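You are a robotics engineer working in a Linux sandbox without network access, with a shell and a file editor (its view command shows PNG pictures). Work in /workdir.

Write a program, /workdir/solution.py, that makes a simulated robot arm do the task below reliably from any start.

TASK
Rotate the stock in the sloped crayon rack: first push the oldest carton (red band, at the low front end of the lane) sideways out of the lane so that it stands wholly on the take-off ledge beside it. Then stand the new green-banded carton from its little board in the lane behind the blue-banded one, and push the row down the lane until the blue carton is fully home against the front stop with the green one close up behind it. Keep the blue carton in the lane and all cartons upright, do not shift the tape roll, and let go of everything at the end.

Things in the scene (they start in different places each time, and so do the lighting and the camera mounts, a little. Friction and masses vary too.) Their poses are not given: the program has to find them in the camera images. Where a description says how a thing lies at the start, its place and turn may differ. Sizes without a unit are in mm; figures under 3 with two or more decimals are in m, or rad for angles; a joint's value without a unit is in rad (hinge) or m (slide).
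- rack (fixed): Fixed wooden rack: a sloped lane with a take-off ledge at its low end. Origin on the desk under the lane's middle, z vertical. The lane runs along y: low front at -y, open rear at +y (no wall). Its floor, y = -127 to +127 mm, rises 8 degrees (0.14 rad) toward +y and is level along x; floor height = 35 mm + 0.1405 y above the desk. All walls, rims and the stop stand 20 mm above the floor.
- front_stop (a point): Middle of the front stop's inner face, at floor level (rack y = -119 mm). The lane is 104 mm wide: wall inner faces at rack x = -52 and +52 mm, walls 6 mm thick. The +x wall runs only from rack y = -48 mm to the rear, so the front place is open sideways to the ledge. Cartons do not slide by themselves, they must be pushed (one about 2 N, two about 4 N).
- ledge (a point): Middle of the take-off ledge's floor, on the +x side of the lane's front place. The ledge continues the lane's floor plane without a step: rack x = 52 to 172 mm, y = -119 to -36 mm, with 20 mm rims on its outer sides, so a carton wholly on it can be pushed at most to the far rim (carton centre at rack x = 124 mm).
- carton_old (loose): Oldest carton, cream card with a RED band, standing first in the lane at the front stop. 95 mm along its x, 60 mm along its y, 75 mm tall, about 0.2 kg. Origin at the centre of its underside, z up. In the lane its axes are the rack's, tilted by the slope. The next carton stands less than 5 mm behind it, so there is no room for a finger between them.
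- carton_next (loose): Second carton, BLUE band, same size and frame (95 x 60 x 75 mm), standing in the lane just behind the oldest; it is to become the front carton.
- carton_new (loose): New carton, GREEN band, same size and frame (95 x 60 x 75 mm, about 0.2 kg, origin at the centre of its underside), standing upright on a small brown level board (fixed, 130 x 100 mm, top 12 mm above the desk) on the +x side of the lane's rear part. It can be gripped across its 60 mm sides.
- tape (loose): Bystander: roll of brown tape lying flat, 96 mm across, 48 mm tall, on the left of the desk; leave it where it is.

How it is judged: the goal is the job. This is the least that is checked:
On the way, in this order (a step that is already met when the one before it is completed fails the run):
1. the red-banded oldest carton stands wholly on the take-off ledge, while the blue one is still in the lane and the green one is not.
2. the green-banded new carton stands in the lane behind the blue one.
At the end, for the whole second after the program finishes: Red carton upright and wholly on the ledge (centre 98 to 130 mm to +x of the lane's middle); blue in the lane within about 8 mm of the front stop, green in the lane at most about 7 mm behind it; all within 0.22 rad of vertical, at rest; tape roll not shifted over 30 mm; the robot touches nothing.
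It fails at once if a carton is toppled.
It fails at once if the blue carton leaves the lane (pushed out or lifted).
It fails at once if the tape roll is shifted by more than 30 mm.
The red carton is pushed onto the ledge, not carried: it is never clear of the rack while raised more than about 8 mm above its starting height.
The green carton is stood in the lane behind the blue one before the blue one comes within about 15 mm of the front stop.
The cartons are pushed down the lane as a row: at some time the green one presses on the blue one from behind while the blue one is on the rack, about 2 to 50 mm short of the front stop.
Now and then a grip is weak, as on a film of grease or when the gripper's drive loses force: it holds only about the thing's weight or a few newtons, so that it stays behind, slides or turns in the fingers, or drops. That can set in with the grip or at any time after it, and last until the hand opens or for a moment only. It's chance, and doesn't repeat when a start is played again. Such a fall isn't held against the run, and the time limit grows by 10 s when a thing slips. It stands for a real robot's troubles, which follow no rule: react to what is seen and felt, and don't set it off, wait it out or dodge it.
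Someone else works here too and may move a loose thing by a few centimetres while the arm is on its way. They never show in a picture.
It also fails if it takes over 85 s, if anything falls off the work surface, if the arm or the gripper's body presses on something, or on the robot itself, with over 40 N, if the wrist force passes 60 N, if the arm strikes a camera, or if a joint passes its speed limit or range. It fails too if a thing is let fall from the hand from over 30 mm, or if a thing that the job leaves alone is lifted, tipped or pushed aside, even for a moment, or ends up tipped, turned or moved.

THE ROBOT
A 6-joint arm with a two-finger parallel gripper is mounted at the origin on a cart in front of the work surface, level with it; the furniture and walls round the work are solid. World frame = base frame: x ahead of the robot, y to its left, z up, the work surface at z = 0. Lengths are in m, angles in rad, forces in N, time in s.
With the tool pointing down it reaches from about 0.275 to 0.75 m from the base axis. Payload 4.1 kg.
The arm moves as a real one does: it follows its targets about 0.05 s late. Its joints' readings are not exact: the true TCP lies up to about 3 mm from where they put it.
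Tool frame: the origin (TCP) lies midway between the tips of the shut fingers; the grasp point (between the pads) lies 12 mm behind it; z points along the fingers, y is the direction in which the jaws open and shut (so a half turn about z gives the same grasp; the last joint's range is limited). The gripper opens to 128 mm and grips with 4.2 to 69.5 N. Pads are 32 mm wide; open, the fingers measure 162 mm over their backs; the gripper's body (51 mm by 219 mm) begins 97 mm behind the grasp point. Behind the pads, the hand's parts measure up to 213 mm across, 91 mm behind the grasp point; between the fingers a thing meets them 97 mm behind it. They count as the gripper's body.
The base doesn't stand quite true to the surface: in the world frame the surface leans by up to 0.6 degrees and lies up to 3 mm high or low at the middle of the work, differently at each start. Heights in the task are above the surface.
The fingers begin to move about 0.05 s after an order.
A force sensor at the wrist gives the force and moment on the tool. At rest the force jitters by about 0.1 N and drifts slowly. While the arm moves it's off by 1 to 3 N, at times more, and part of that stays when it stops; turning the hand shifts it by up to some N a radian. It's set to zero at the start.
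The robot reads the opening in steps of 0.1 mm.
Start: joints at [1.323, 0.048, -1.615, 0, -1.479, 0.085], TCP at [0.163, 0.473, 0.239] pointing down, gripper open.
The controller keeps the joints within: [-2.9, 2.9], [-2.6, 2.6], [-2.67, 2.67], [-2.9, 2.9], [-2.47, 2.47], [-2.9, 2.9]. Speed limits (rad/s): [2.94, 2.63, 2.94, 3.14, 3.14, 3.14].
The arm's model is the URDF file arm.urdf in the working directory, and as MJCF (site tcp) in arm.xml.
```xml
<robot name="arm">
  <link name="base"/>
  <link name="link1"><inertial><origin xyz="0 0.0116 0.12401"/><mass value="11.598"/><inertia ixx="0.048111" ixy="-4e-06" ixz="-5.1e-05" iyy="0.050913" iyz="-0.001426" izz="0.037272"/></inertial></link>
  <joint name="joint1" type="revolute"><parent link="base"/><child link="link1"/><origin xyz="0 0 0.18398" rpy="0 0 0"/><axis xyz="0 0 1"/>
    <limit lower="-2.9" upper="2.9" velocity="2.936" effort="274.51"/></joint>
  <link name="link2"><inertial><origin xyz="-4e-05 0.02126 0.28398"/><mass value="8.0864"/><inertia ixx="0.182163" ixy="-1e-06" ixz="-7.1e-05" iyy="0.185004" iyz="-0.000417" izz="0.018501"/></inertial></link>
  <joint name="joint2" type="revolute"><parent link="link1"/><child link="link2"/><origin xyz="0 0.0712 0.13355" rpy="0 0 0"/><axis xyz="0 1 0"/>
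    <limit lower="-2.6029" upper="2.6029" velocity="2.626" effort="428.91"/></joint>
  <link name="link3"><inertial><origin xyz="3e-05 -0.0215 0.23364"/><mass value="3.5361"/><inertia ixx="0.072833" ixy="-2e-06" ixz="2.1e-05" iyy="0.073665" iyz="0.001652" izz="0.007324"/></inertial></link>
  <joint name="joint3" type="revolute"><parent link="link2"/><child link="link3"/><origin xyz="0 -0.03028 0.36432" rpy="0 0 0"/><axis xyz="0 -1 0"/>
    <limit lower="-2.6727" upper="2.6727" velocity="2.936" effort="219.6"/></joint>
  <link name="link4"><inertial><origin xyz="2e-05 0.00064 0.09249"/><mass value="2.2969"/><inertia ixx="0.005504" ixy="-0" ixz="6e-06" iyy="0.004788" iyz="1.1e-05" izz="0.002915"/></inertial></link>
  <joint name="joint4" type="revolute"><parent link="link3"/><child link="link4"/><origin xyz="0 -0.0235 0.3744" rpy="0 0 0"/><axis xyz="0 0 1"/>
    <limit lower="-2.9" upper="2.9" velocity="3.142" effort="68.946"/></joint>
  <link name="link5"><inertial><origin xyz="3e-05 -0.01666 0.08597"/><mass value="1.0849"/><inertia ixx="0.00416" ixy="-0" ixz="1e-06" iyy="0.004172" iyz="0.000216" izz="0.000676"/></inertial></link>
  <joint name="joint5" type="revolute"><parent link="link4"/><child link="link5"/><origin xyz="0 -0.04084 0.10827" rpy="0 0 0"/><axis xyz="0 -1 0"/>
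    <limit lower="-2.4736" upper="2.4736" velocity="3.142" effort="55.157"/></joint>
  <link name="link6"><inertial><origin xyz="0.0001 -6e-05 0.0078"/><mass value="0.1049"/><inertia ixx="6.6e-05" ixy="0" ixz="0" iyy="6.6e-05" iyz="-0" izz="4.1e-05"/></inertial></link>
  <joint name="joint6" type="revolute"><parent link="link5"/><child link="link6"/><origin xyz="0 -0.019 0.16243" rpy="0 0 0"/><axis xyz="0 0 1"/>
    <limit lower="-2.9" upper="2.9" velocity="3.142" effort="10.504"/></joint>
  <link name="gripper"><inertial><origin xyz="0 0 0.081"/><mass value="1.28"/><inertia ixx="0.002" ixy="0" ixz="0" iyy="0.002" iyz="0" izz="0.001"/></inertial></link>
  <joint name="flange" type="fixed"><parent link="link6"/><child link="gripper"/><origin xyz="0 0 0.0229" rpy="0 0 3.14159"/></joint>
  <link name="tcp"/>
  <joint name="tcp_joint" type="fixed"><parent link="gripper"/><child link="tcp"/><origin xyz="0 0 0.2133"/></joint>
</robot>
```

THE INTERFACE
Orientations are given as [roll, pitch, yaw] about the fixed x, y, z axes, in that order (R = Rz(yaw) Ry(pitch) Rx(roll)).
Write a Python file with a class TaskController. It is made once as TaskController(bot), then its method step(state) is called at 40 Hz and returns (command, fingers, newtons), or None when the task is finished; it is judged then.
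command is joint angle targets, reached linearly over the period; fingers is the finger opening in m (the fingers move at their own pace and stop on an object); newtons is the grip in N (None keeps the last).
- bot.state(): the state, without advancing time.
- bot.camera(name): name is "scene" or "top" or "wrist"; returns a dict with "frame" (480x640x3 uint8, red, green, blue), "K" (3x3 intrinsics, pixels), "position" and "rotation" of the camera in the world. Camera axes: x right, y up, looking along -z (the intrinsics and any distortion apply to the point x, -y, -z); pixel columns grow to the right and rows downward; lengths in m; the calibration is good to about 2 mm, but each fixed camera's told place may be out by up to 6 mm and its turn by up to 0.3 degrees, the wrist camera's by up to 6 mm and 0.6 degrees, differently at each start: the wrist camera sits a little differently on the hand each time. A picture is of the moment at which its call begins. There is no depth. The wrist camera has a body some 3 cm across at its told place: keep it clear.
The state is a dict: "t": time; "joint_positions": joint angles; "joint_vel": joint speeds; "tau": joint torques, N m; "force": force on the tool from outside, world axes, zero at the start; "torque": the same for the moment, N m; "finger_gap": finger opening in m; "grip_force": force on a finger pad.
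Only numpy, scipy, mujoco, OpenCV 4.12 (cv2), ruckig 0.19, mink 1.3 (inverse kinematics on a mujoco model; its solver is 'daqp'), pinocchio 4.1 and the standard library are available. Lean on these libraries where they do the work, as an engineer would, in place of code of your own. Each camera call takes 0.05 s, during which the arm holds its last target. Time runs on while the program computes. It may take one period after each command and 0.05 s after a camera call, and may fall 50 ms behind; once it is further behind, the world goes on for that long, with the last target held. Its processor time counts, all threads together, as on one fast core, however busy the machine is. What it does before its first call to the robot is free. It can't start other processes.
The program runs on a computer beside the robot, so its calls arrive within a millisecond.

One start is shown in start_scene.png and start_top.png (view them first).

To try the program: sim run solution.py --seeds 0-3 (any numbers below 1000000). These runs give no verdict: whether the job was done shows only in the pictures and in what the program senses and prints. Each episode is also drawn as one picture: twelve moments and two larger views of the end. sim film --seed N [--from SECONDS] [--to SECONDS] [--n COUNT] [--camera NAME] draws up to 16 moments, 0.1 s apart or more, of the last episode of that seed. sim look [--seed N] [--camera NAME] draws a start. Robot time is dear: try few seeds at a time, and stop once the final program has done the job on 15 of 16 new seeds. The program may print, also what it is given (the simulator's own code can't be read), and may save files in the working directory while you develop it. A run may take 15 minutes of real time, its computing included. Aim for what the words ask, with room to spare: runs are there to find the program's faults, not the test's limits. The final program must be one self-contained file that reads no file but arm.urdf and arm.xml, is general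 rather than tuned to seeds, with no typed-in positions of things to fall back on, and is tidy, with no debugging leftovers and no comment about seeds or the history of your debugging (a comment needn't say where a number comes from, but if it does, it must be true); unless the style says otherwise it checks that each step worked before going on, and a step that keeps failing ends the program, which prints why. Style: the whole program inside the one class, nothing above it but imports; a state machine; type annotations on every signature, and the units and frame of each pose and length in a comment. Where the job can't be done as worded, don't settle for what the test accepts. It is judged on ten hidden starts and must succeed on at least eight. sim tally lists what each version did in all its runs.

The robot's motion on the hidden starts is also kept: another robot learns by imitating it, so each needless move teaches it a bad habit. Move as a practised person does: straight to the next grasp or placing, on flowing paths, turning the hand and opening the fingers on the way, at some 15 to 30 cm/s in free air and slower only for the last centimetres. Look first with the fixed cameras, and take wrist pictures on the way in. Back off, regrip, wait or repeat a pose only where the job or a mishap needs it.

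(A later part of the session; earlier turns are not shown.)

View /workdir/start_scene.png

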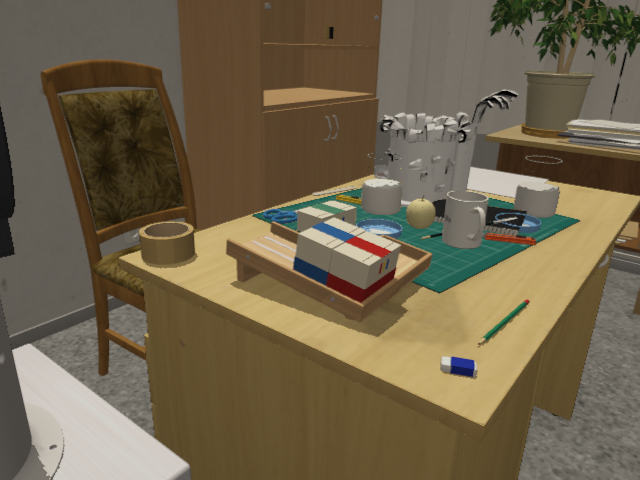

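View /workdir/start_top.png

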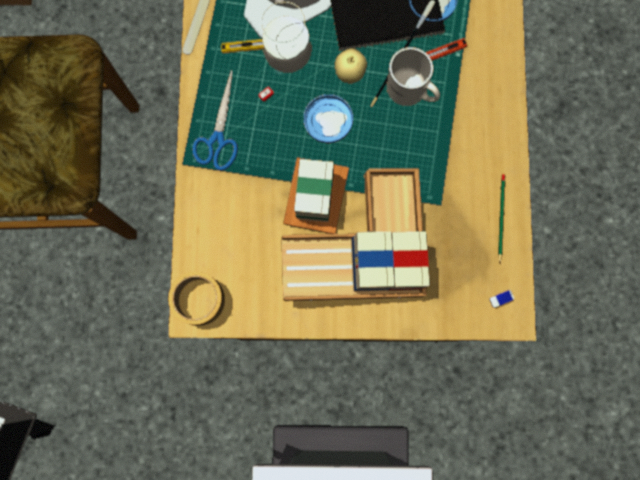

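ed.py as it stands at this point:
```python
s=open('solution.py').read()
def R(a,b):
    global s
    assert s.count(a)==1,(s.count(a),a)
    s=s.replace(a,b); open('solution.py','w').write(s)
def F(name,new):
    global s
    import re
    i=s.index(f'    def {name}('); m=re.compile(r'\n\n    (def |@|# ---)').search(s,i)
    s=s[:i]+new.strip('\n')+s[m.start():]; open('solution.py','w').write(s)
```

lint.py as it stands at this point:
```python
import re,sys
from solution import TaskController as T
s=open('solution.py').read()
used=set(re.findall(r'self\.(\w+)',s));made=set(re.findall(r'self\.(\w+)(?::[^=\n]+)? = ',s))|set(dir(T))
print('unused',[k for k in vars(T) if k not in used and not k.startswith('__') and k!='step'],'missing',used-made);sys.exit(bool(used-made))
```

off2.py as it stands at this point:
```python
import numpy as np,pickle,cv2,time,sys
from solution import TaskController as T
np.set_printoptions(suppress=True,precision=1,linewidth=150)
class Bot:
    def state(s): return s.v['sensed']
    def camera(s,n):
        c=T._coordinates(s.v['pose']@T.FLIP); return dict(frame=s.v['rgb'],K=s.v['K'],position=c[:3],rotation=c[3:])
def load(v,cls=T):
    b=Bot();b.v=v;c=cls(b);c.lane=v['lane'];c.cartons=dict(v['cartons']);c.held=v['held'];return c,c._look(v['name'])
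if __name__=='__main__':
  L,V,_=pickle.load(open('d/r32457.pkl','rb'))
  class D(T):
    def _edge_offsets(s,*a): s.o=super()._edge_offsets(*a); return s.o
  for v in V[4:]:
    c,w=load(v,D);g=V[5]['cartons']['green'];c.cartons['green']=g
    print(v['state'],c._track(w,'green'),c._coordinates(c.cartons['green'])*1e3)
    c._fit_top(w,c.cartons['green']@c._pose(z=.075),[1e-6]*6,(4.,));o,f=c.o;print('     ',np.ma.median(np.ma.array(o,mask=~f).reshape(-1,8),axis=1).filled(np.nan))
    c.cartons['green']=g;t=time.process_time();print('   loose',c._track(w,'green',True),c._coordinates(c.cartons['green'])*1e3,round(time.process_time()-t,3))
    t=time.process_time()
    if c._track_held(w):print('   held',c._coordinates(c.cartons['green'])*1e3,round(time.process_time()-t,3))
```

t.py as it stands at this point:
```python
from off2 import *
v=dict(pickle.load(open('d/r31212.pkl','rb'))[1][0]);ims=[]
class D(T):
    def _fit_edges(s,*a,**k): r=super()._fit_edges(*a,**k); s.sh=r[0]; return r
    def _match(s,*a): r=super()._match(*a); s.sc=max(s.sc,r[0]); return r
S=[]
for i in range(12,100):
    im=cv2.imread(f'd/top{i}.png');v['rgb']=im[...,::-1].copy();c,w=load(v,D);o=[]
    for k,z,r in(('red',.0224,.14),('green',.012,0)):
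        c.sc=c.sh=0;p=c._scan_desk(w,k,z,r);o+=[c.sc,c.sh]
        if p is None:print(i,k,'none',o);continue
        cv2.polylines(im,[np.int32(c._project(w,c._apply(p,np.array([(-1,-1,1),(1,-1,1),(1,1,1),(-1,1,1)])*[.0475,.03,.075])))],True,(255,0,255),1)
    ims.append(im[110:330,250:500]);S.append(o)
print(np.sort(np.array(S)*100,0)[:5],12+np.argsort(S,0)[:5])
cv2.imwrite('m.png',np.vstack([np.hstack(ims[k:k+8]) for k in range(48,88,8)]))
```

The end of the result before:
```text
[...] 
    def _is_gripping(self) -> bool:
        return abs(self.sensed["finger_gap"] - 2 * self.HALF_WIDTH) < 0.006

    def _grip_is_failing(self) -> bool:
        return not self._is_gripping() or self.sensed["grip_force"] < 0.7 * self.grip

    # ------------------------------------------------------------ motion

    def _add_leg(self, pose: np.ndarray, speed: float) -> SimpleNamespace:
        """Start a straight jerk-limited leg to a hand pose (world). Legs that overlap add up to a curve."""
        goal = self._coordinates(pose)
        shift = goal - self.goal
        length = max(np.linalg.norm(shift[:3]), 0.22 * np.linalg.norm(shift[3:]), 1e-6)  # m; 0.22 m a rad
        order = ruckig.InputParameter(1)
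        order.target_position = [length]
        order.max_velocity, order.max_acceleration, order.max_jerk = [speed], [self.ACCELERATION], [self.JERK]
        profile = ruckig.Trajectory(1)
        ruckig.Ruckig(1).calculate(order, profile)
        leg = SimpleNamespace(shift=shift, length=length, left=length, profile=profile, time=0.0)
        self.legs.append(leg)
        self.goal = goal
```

```bash
cd /workdir; python3 - <<'E'
from ed import *
R("""        if self._track_held(self._look("wrist")) and self._in_lane("green")[2] > 0.008:
""","""        self._track_held(self._look("wrist"))
        if self._is_gripping() and self._in_lane("green")[2] > 0.008:
""")
F('_put_back','''
    def _put_back(self) -> Generator[None, None, str]:
        """After a slip, lower what is still in the fingers until it rests, ready for a new grip."""
        def height() -> float:  # m, world z, above what lies beneath
            return self._clearance(self._hand() @ self.held, self.HALF_LENGTH, self.HALF_WIDTH)

        if self._is_gripping():
            yield from self._lower(self._pose(z=-max(height() - 0.005, 0.0)) @ self._hand())
        if self._track_held(self._look("wrist")) and height() > 0.012:
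            return self._report("the carton is not down yet", "put_back")
        return "find_green"
''')
R("""        guesses = [view.hand @ self._pose(z=-slide""","""        self.cartons["green"] = view.hand @ self.held
        guesses = [view.hand @ self._pose(z=-slide""")
R("""        top = self._match_top(view, colour, self._pose(x=0.52, z=z + self.HEIGHT), 0.36,
                              np.arange(-1.5, 1.6, 0.15), 0.004)""","""        middle = self._pose(x=0.52, z=z + self.HEIGHT)  # world: middle of the arm's working area
        top = self._match_top(view, colour, middle, 0.36, np.arange(-1.5, 1.6, 0.15), 0.004)""")
R("""        blue_y, green_y = self._in_lane("blue")[1], self._in_lane("green")[1]
        if blue_y - self.HOME_Y > 0.005 or green_y - blue_y - 2 * self.HALF_WIDTH > 0.004:
            return self._report("the row is not home", "reach_row")
        return self._report("the stock is rotated", "done")""","""        red, blue, green = map(self._in_lane, ("red", "blue", "green"))  # m, lane
        stop_gap, row_gap = blue[1] - self.HOME_Y, green[1] - blue[1] - 2 * self.HALF_WIDTH  # m, lane y
        if stop_gap > 0.005 or row_gap > 0.004:
            return self._report("the row is not home", "reach_row")
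        return self._report(f"red is {1000 * red[0]:.0f} mm out, blue {1000 * stop_gap:.1f} mm from the stop, "
                            f"green {1000 * row_gap:.1f} mm behind it", "done")""")
R("+ 0.008  # lane\n","+ 0.008  # m, lane\n");R("# green's centre, lane","# m, lane: green's centre")
R("# out of the top camera's way","# world: out of the top camera's way")
R("x, y, z = self._lane_point(self._hand())\n","x, y, z = self._lane_point(self._hand())  # m, lane\n")
R("x, y, _ = self._lane_point(self._hand())\n","x, y, _ = self._lane_point(self._hand())  # m, lane\n")
E
python3 lint.py && sim run solution.py --seeds 1000-1001
```

```text
unused [] missing set()
seed 1000: ran (16.99 s, 0.12 s of it while the program computed)
  peaks (forces smoothed over 0.04 s; joint_speed as a share of its limit): {'wrist_N': 11.1, 'joint_speed': 0.32}
  printed:
    15.6 s, withdraw: red is 113 mm out, blue -1.2 mm from the stop, green 0.9 mm behind it -> done
seed 1001: ran (17.32 s, 0.07 s of it while the program computed)
  peaks (forces smoothed over 0.04 s; joint_speed as a share of its limit): {'wrist_N': 10.87, 'joint_speed': 0.31}
  printed:
    16.0 s, withdraw: red is 114 mm out, blue -1.2 mm from the stop, green 0.9 mm behind it -> done
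seed 1000 drawn, picture: /workdir/pics/film_38_1000.png
seed 1001 drawn, picture: /workdir/pics/film_38_1001.png
2 run
```

```bash
cd /workdir; sim run solution.py --seeds 1002-1007
```

View /workdir/pics/film_38_1000.png

```text
seed 1002: ran (17.14 s, 0.09 s of it while the program computed)
  peaks (forces smoothed over 0.04 s; joint_speed as a share of its limit): {'wrist_N': 10.08, 'joint_speed': 0.32}
  printed:
    15.8 s, withdraw: red is 114 mm out, blue -0.8 mm from the stop, green 0.4 mm behind it -> done
seed 1003: ran (17.02 s, 0.1 s of it while the program computed)
  peaks (forces smoothed over 0.04 s; joint_speed as a share of its limit): {'wrist_N': 10.5, 'joint_speed': 0.31}
  printed:
    15.7 s, withdraw: red is 114 mm out, blue -0.8 mm from the stop, green 0.4 mm behind it -> done
seed 1004: ran (17.09 s, 0.14 s of it while the program computed)
  peaks (forces smoothed over 0.04 s; joint_speed as a share of its limit): {'wrist_N': 10.92, 'joint_speed': 0.32}
  printed:
    15.7 s, withdraw: red is 114 mm out, blue -1.5 mm from the stop, green 0.7 mm behind it -> done
seed 1005: ran (16.72 s, 0.12 s of it while the program computed)
  peaks (forces smoothed over 0.04 s; joint_speed as a share of its limit): {'wrist_N': 9.16, 'joint_speed': 0.3}
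  printed:
    15.4 s, withdraw: red is 114 mm out, blue -1.0 mm from the stop, green 0.5 mm behind it -> done
seed 1006: ran (16.97 s, 0.09 s of it while the program computed)
  peaks (forces smoothed over 0.04 s; joint_speed as a share of its limit): {'wrist_N': 11.01, 'joint_speed': 0.32}
  printed:
    15.6 s, withdraw: red is 113 mm out, blue -1.6 mm from the stop, green 1.2 mm behind it -> done
seed 1007: ran (16.89 s, 0.09 s of it while the program computed)
  peaks (forces smoothed over 0.04 s; joint_speed as a share of its limit): {'wrist_N': 10.88, 'joint_speed': 0.33}
  printed:
    15.5 s, withdraw: red is 113 mm out, blue -1.4 mm from the stop, green 0.9 mm behind it -> done
seed 1002 drawn, picture: /workdir/pics/film_44_1002.png
seed 1003 drawn, picture: /workdir/pics/film_44_1003.png
seed 1004 drawn, picture: /workdir/pics/film_44_1004.png
seed 1005 drawn, picture: /workdir/pics/film_44_1005.png
seed 1006 drawn, picture: /workdir/pics/film_44_1006.png
seed 1007 drawn, picture: /workdir/pics/film_44_1007.png
6 run
```

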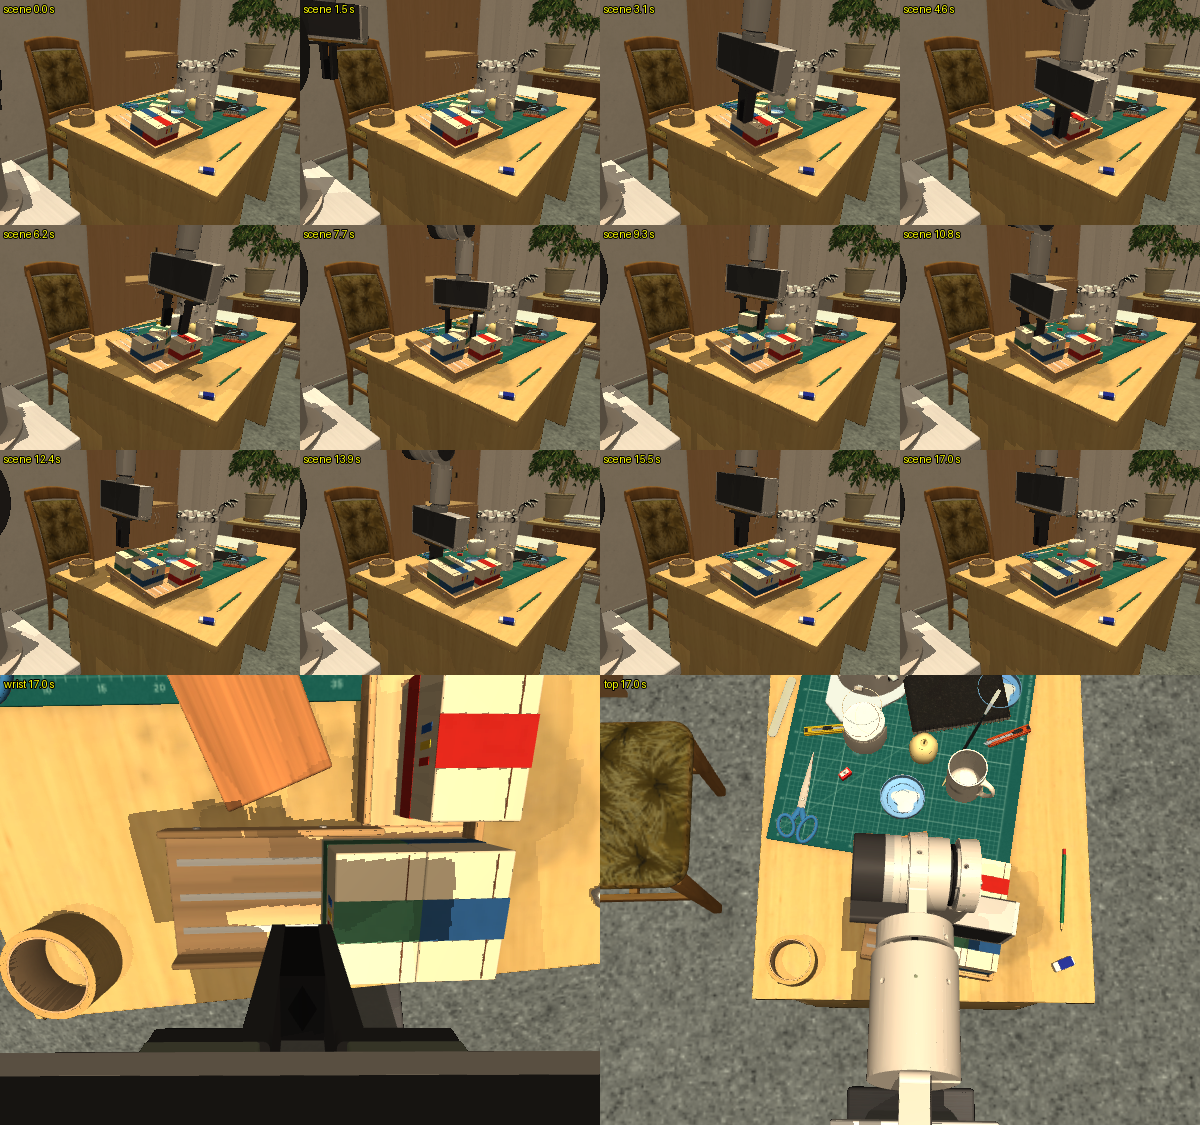

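```bash
cd /workdir; sim run solution.py --seeds 1008-1015; python3 -c "
import cv2,glob,numpy as np
I=[cv2.resize(cv2.imread(glob.glob(f'pics/film_*_{s}.png')[0])[675:1125,:600],(480,360),interpolation=cv2.INTER_AREA) for s in range(1000,1016)]
cv2.imwrite('m.png',np.vstack([np.hstack(I[k:k+4]) for k in range(0,16,4)]))"; sim tally
```

View /workdir/m.png

```text
seed 1008: ran (16.84 s, 0.09 s of it while the program computed)
  peaks (forces smoothed over 0.04 s; joint_speed as a share of its limit): {'wrist_N': 9.92, 'joint_speed': 0.29}
  printed:
    15.5 s, withdraw: red is 113 mm out, blue -1.0 mm from the stop, green 0.5 mm behind it -> done
seed 1009: ran (17.09 s, 0.09 s of it while the program computed)
  peaks (forces smoothed over 0.04 s; joint_speed as a share of its limit): {'wrist_N': 9.98, 'joint_speed': 0.35}
  printed:
    15.7 s, withdraw: red is 114 mm out, blue -1.8 mm from the stop, green 1.0 mm behind it -> done
seed 1010: ran (17.0 s, 0.07 s of it while the program computed)
  peaks (forces smoothed over 0.04 s; joint_speed as a share of its limit): {'wrist_N': 10.87, 'joint_speed': 0.29}
  printed:
    15.7 s, withdraw: red is 113 mm out, blue -0.7 mm from the stop, green 0.7 mm behind it -> done
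seed 1011: ran (16.82 s, 0.12 s of it while the program computed)
  peaks (forces smoothed over 0.04 s; joint_speed as a share of its limit): {'wrist_N': 9.91, 'joint_speed': 0.31}
  printed:
    15.5 s, withdraw: red is 114 mm out, blue -1.5 mm from the stop, green 0.8 mm behind it -> done
seed 1012: ran (17.11 s, 0.13 s of it while the program computed)
  peaks (forces smoothed over 0.04 s; joint_speed as a share of its limit): {'wrist_N': 10.69, 'joint_speed': 0.29}
  printed:
    15.8 s, withdraw: red is 114 mm out, blue -1.3 mm from the stop, green 0.7 mm behind it -> done
seed 1013: ran (17.22 s, 0.1 s of it while the program computed)
  peaks (forces smoothed over 0.04 s; joint_speed as a share of its limit): {'wrist_N': 10.66, 'joint_speed': 0.33}
  printed:
    15.9 s, withdraw: red is 114 mm out, blue -1.4 mm from the stop, green 0.8 mm behind it -> done
seed 1014: ran (17.21 s, 0.11 s of it while the program computed)
  peaks (forces smoothed over 0.04 s; joint_speed as a share of its limit): {'wrist_N': 10.31, 'joint_speed': 0.3}
  printed:
    15.9 s, withdraw: red is 113 mm out, blue -0.8 mm from the stop, green 0.6 mm behind it -> done
seed 1015: ran (17.55 s, 0.82 s of it while the program computed)
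  peaks (forces smoothed over 0.04 s; joint_speed as a share of its limit): {'wrist_N': 10.22, 'joint_speed': 0.32}
  printed:
    16.2 s, withdraw: red is 113 mm out, blue -1.5 mm from the stop, green 0.8 mm behind it -> done
seed 1008 drawn, picture: /workdir/pics/film_52_1008.png
seed 1009 drawn, picture: /workdir/pics/film_52_1009.png
seed 1010 drawn, picture: /workdir/pics/film_52_1010.png
seed 1011 drawn, picture: /workdir/pics/film_52_1011.png
seed 1012 drawn, picture: /workdir/pics/film_52_1012.png
seed 1013 drawn, picture: /workdir/pics/film_52_1013.png
seed 1014 drawn, picture: /workdir/pics/film_52_1014.png
seed 1015 drawn, picture: /workdir/pics/film_52_1015.png
8 run
versions 1-2: 4 runs
version 3, dev.py: 1 runs, on seeds 0; peak wrist force 11 N, highest fall 1 mm, largest shift of a thing to be left alone 0 mm
version 4, dev.py: 1 runs, on seeds 0; peak wrist force 0 N, highest fall 0 mm, largest shift of a thing to be left alone 0 mm
version 5, dev.py: 1 runs, on seeds 0; peak wrist force 34 N, highest fall 0 mm, largest shift of a thing to be left alone 0 mm
version 6, dev.py: 4 runs, on seeds 0-3; peak wrist force 67 N, highest fall 0 mm, largest shift of a thing to be left alone 0 mm
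version 7, dev.py: 1 runs, on seeds 3; peak wrist force 67 N, highest fall 0 mm, largest shift of a thing to be left alone 0 mm
version 8, dev.py: 6 runs, on seeds 1,3-7; peak wrist force 22 N, highest fall 22 mm, largest shift of a thing to be left alone 0 mm
version 9, dev.py: 7 runs, on seeds 0,2-7; peak wrist force 2 N, highest fall 0 mm, largest shift of a thing to be left alone 0 mm
version 10, dev.py: 1 runs, on seeds 0; peak wrist force 31 N, highest fall 8 mm, largest shift of a thing to be left alone 0 mm
version 11, dev.py: 3 runs, on seeds 2-4; peak wrist force 24 N, highest fall 4 mm, largest shift of a thing to be left alone 0 mm
version 12, dev.py: 4 runs, on seeds 2,5-7; peak wrist force 11 N, highest fall 49 mm, largest shift of a thing to be left alone 0 mm
version 13, dev.py: 3 runs, on seeds 17,23-24; peak wrist force 11 N, highest fall 0 mm, largest shift of a thing to be left alone 0 mm
version 14, solution.py as it stands: 16 runs, on seeds 1000-1015; peak wrist force 11 N, highest fall 1 mm, largest shift of a thing to be left alone 0 mm
```

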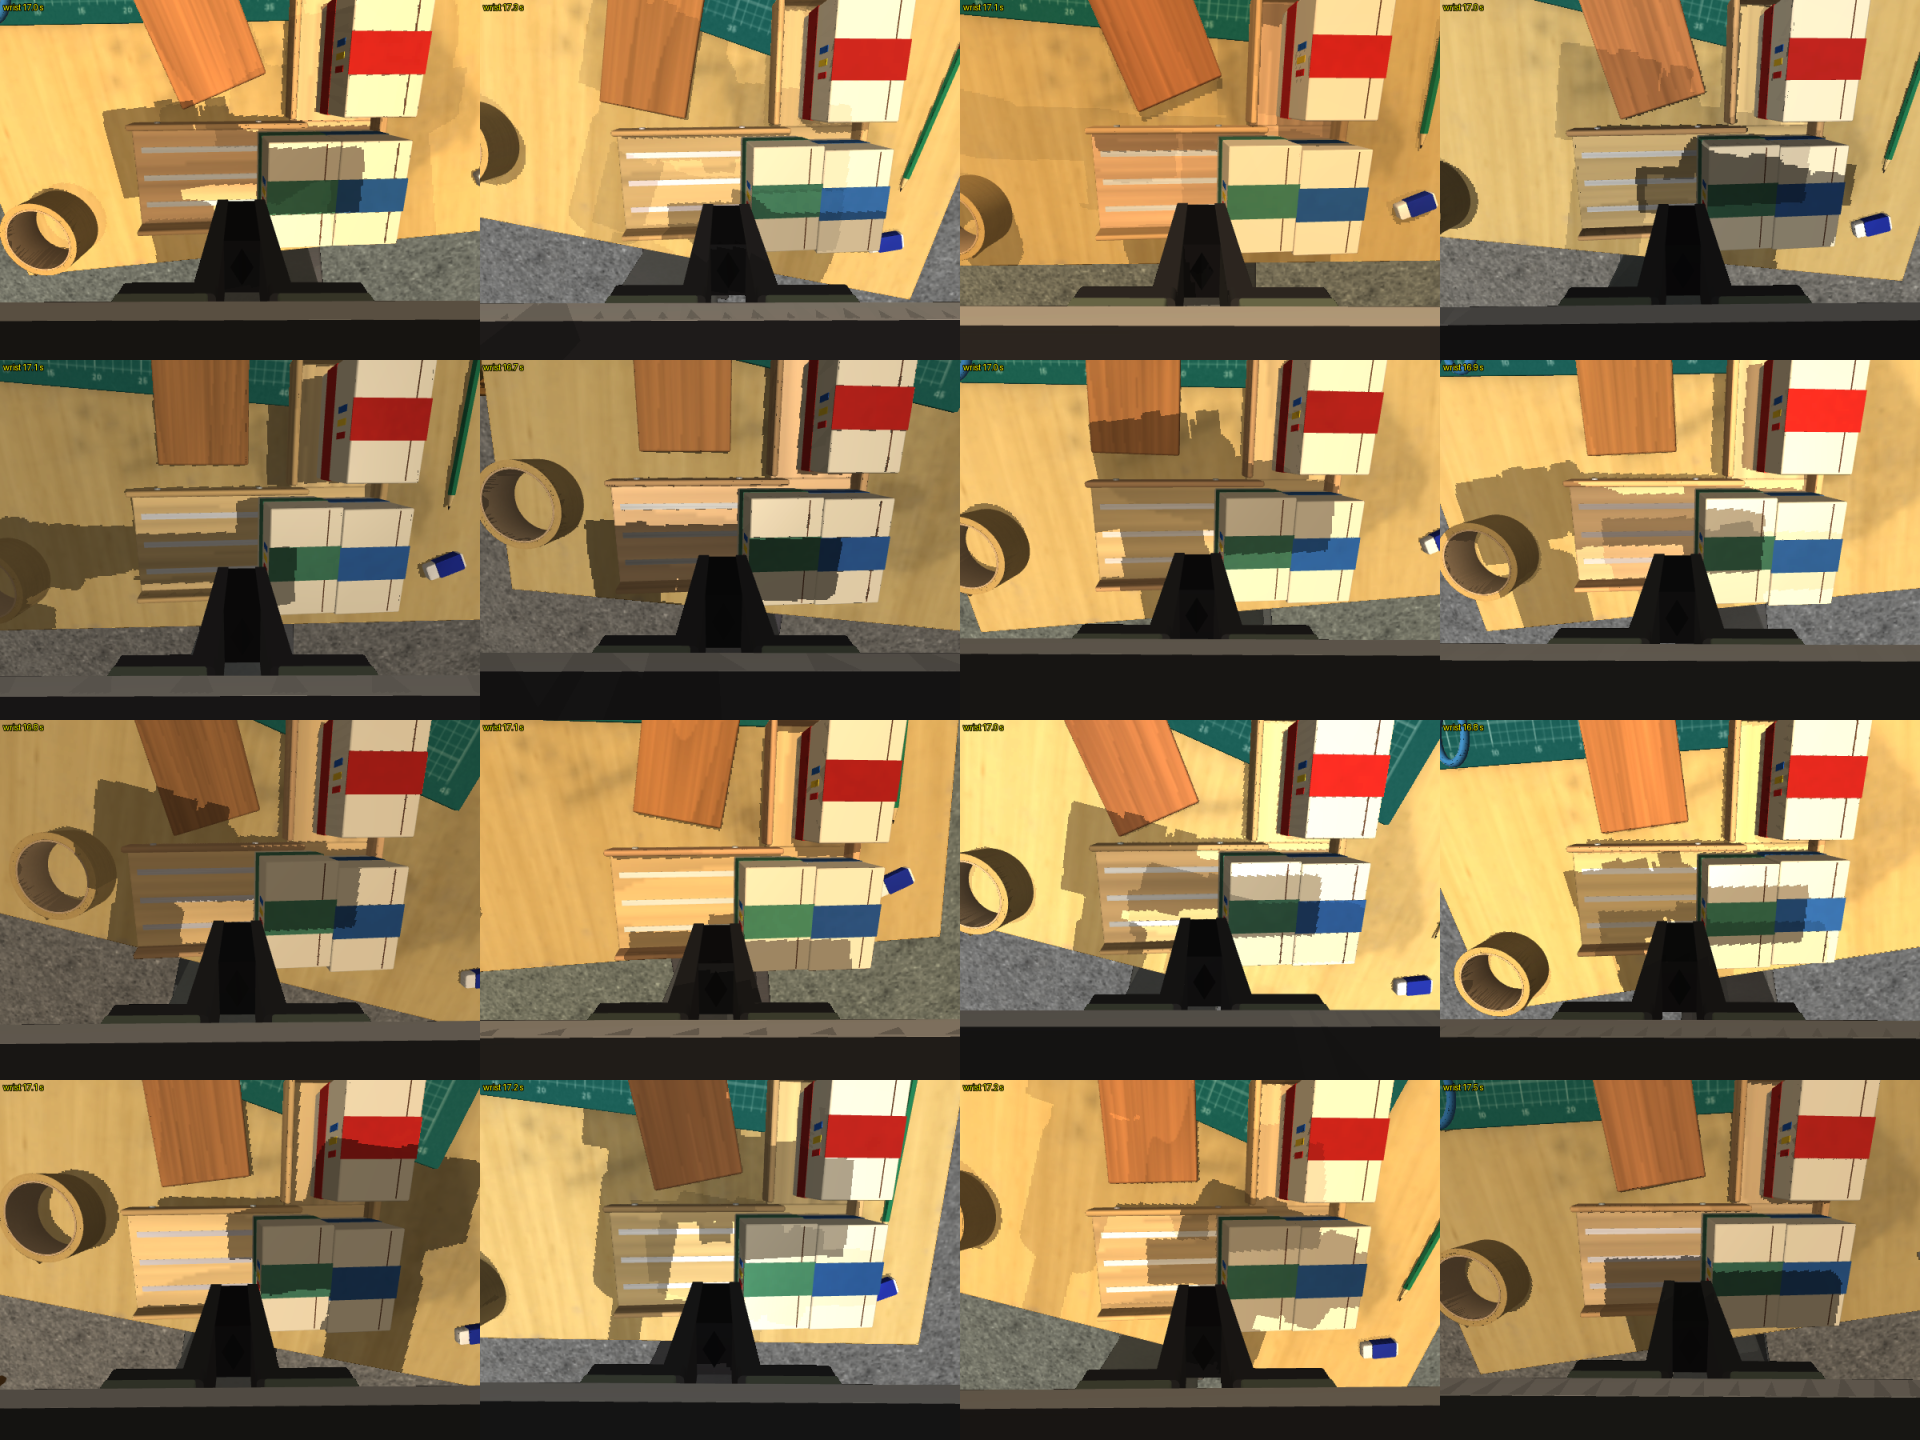

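```bash
cd /workdir; cat > t.py <<'E'
from off2 import *
for f,st in((30798,'carry'),(30798,'lift'),(33522,'carry'),(31843,'grasp')):
    v=next(v for v in pickle.load(open(f'd/r{f}.pkl','rb'))[1] if v['state']==st);c,w=load(v);c._track_held(w);out=[]
    for name in('put_back','find_green'):
        g=c.states[name]()
        try:
            for i in range(400): next(g);c._joint_targets();c.sensed=dict(c.sensed,t=c.sensed['t']+.025)
        except StopIteration as e: out.append(e.value)
        if out[-1]!='find_green':break
    print(f,st,out)
E
python3 t.py; mkdir -p dev_files; mv $(ls *.py *.sh | grep -v '^solution.py$') m.png z.png d dev_files/; rm -rf __pycache__; ls; sim tally | tail -1
```

```text
30798 carry ['find_green', 'reach_green']
8.7 s, survey: the carton is not down yet -> put_back
30798 lift ['put_back']
33522 carry ['find_green', 'reach_green']
31843 grasp ['find_green', 'reach_green']
arm.urdf
arm.xml
dev_files
pics
solution.py
start_scene.png
start_top.png
version 14, solution.py as it stands: 16 runs, on seeds 1000-1015; peak wrist force 11 N, highest fall 1 mm, largest shift of a thing to be left alone 0 mm
```

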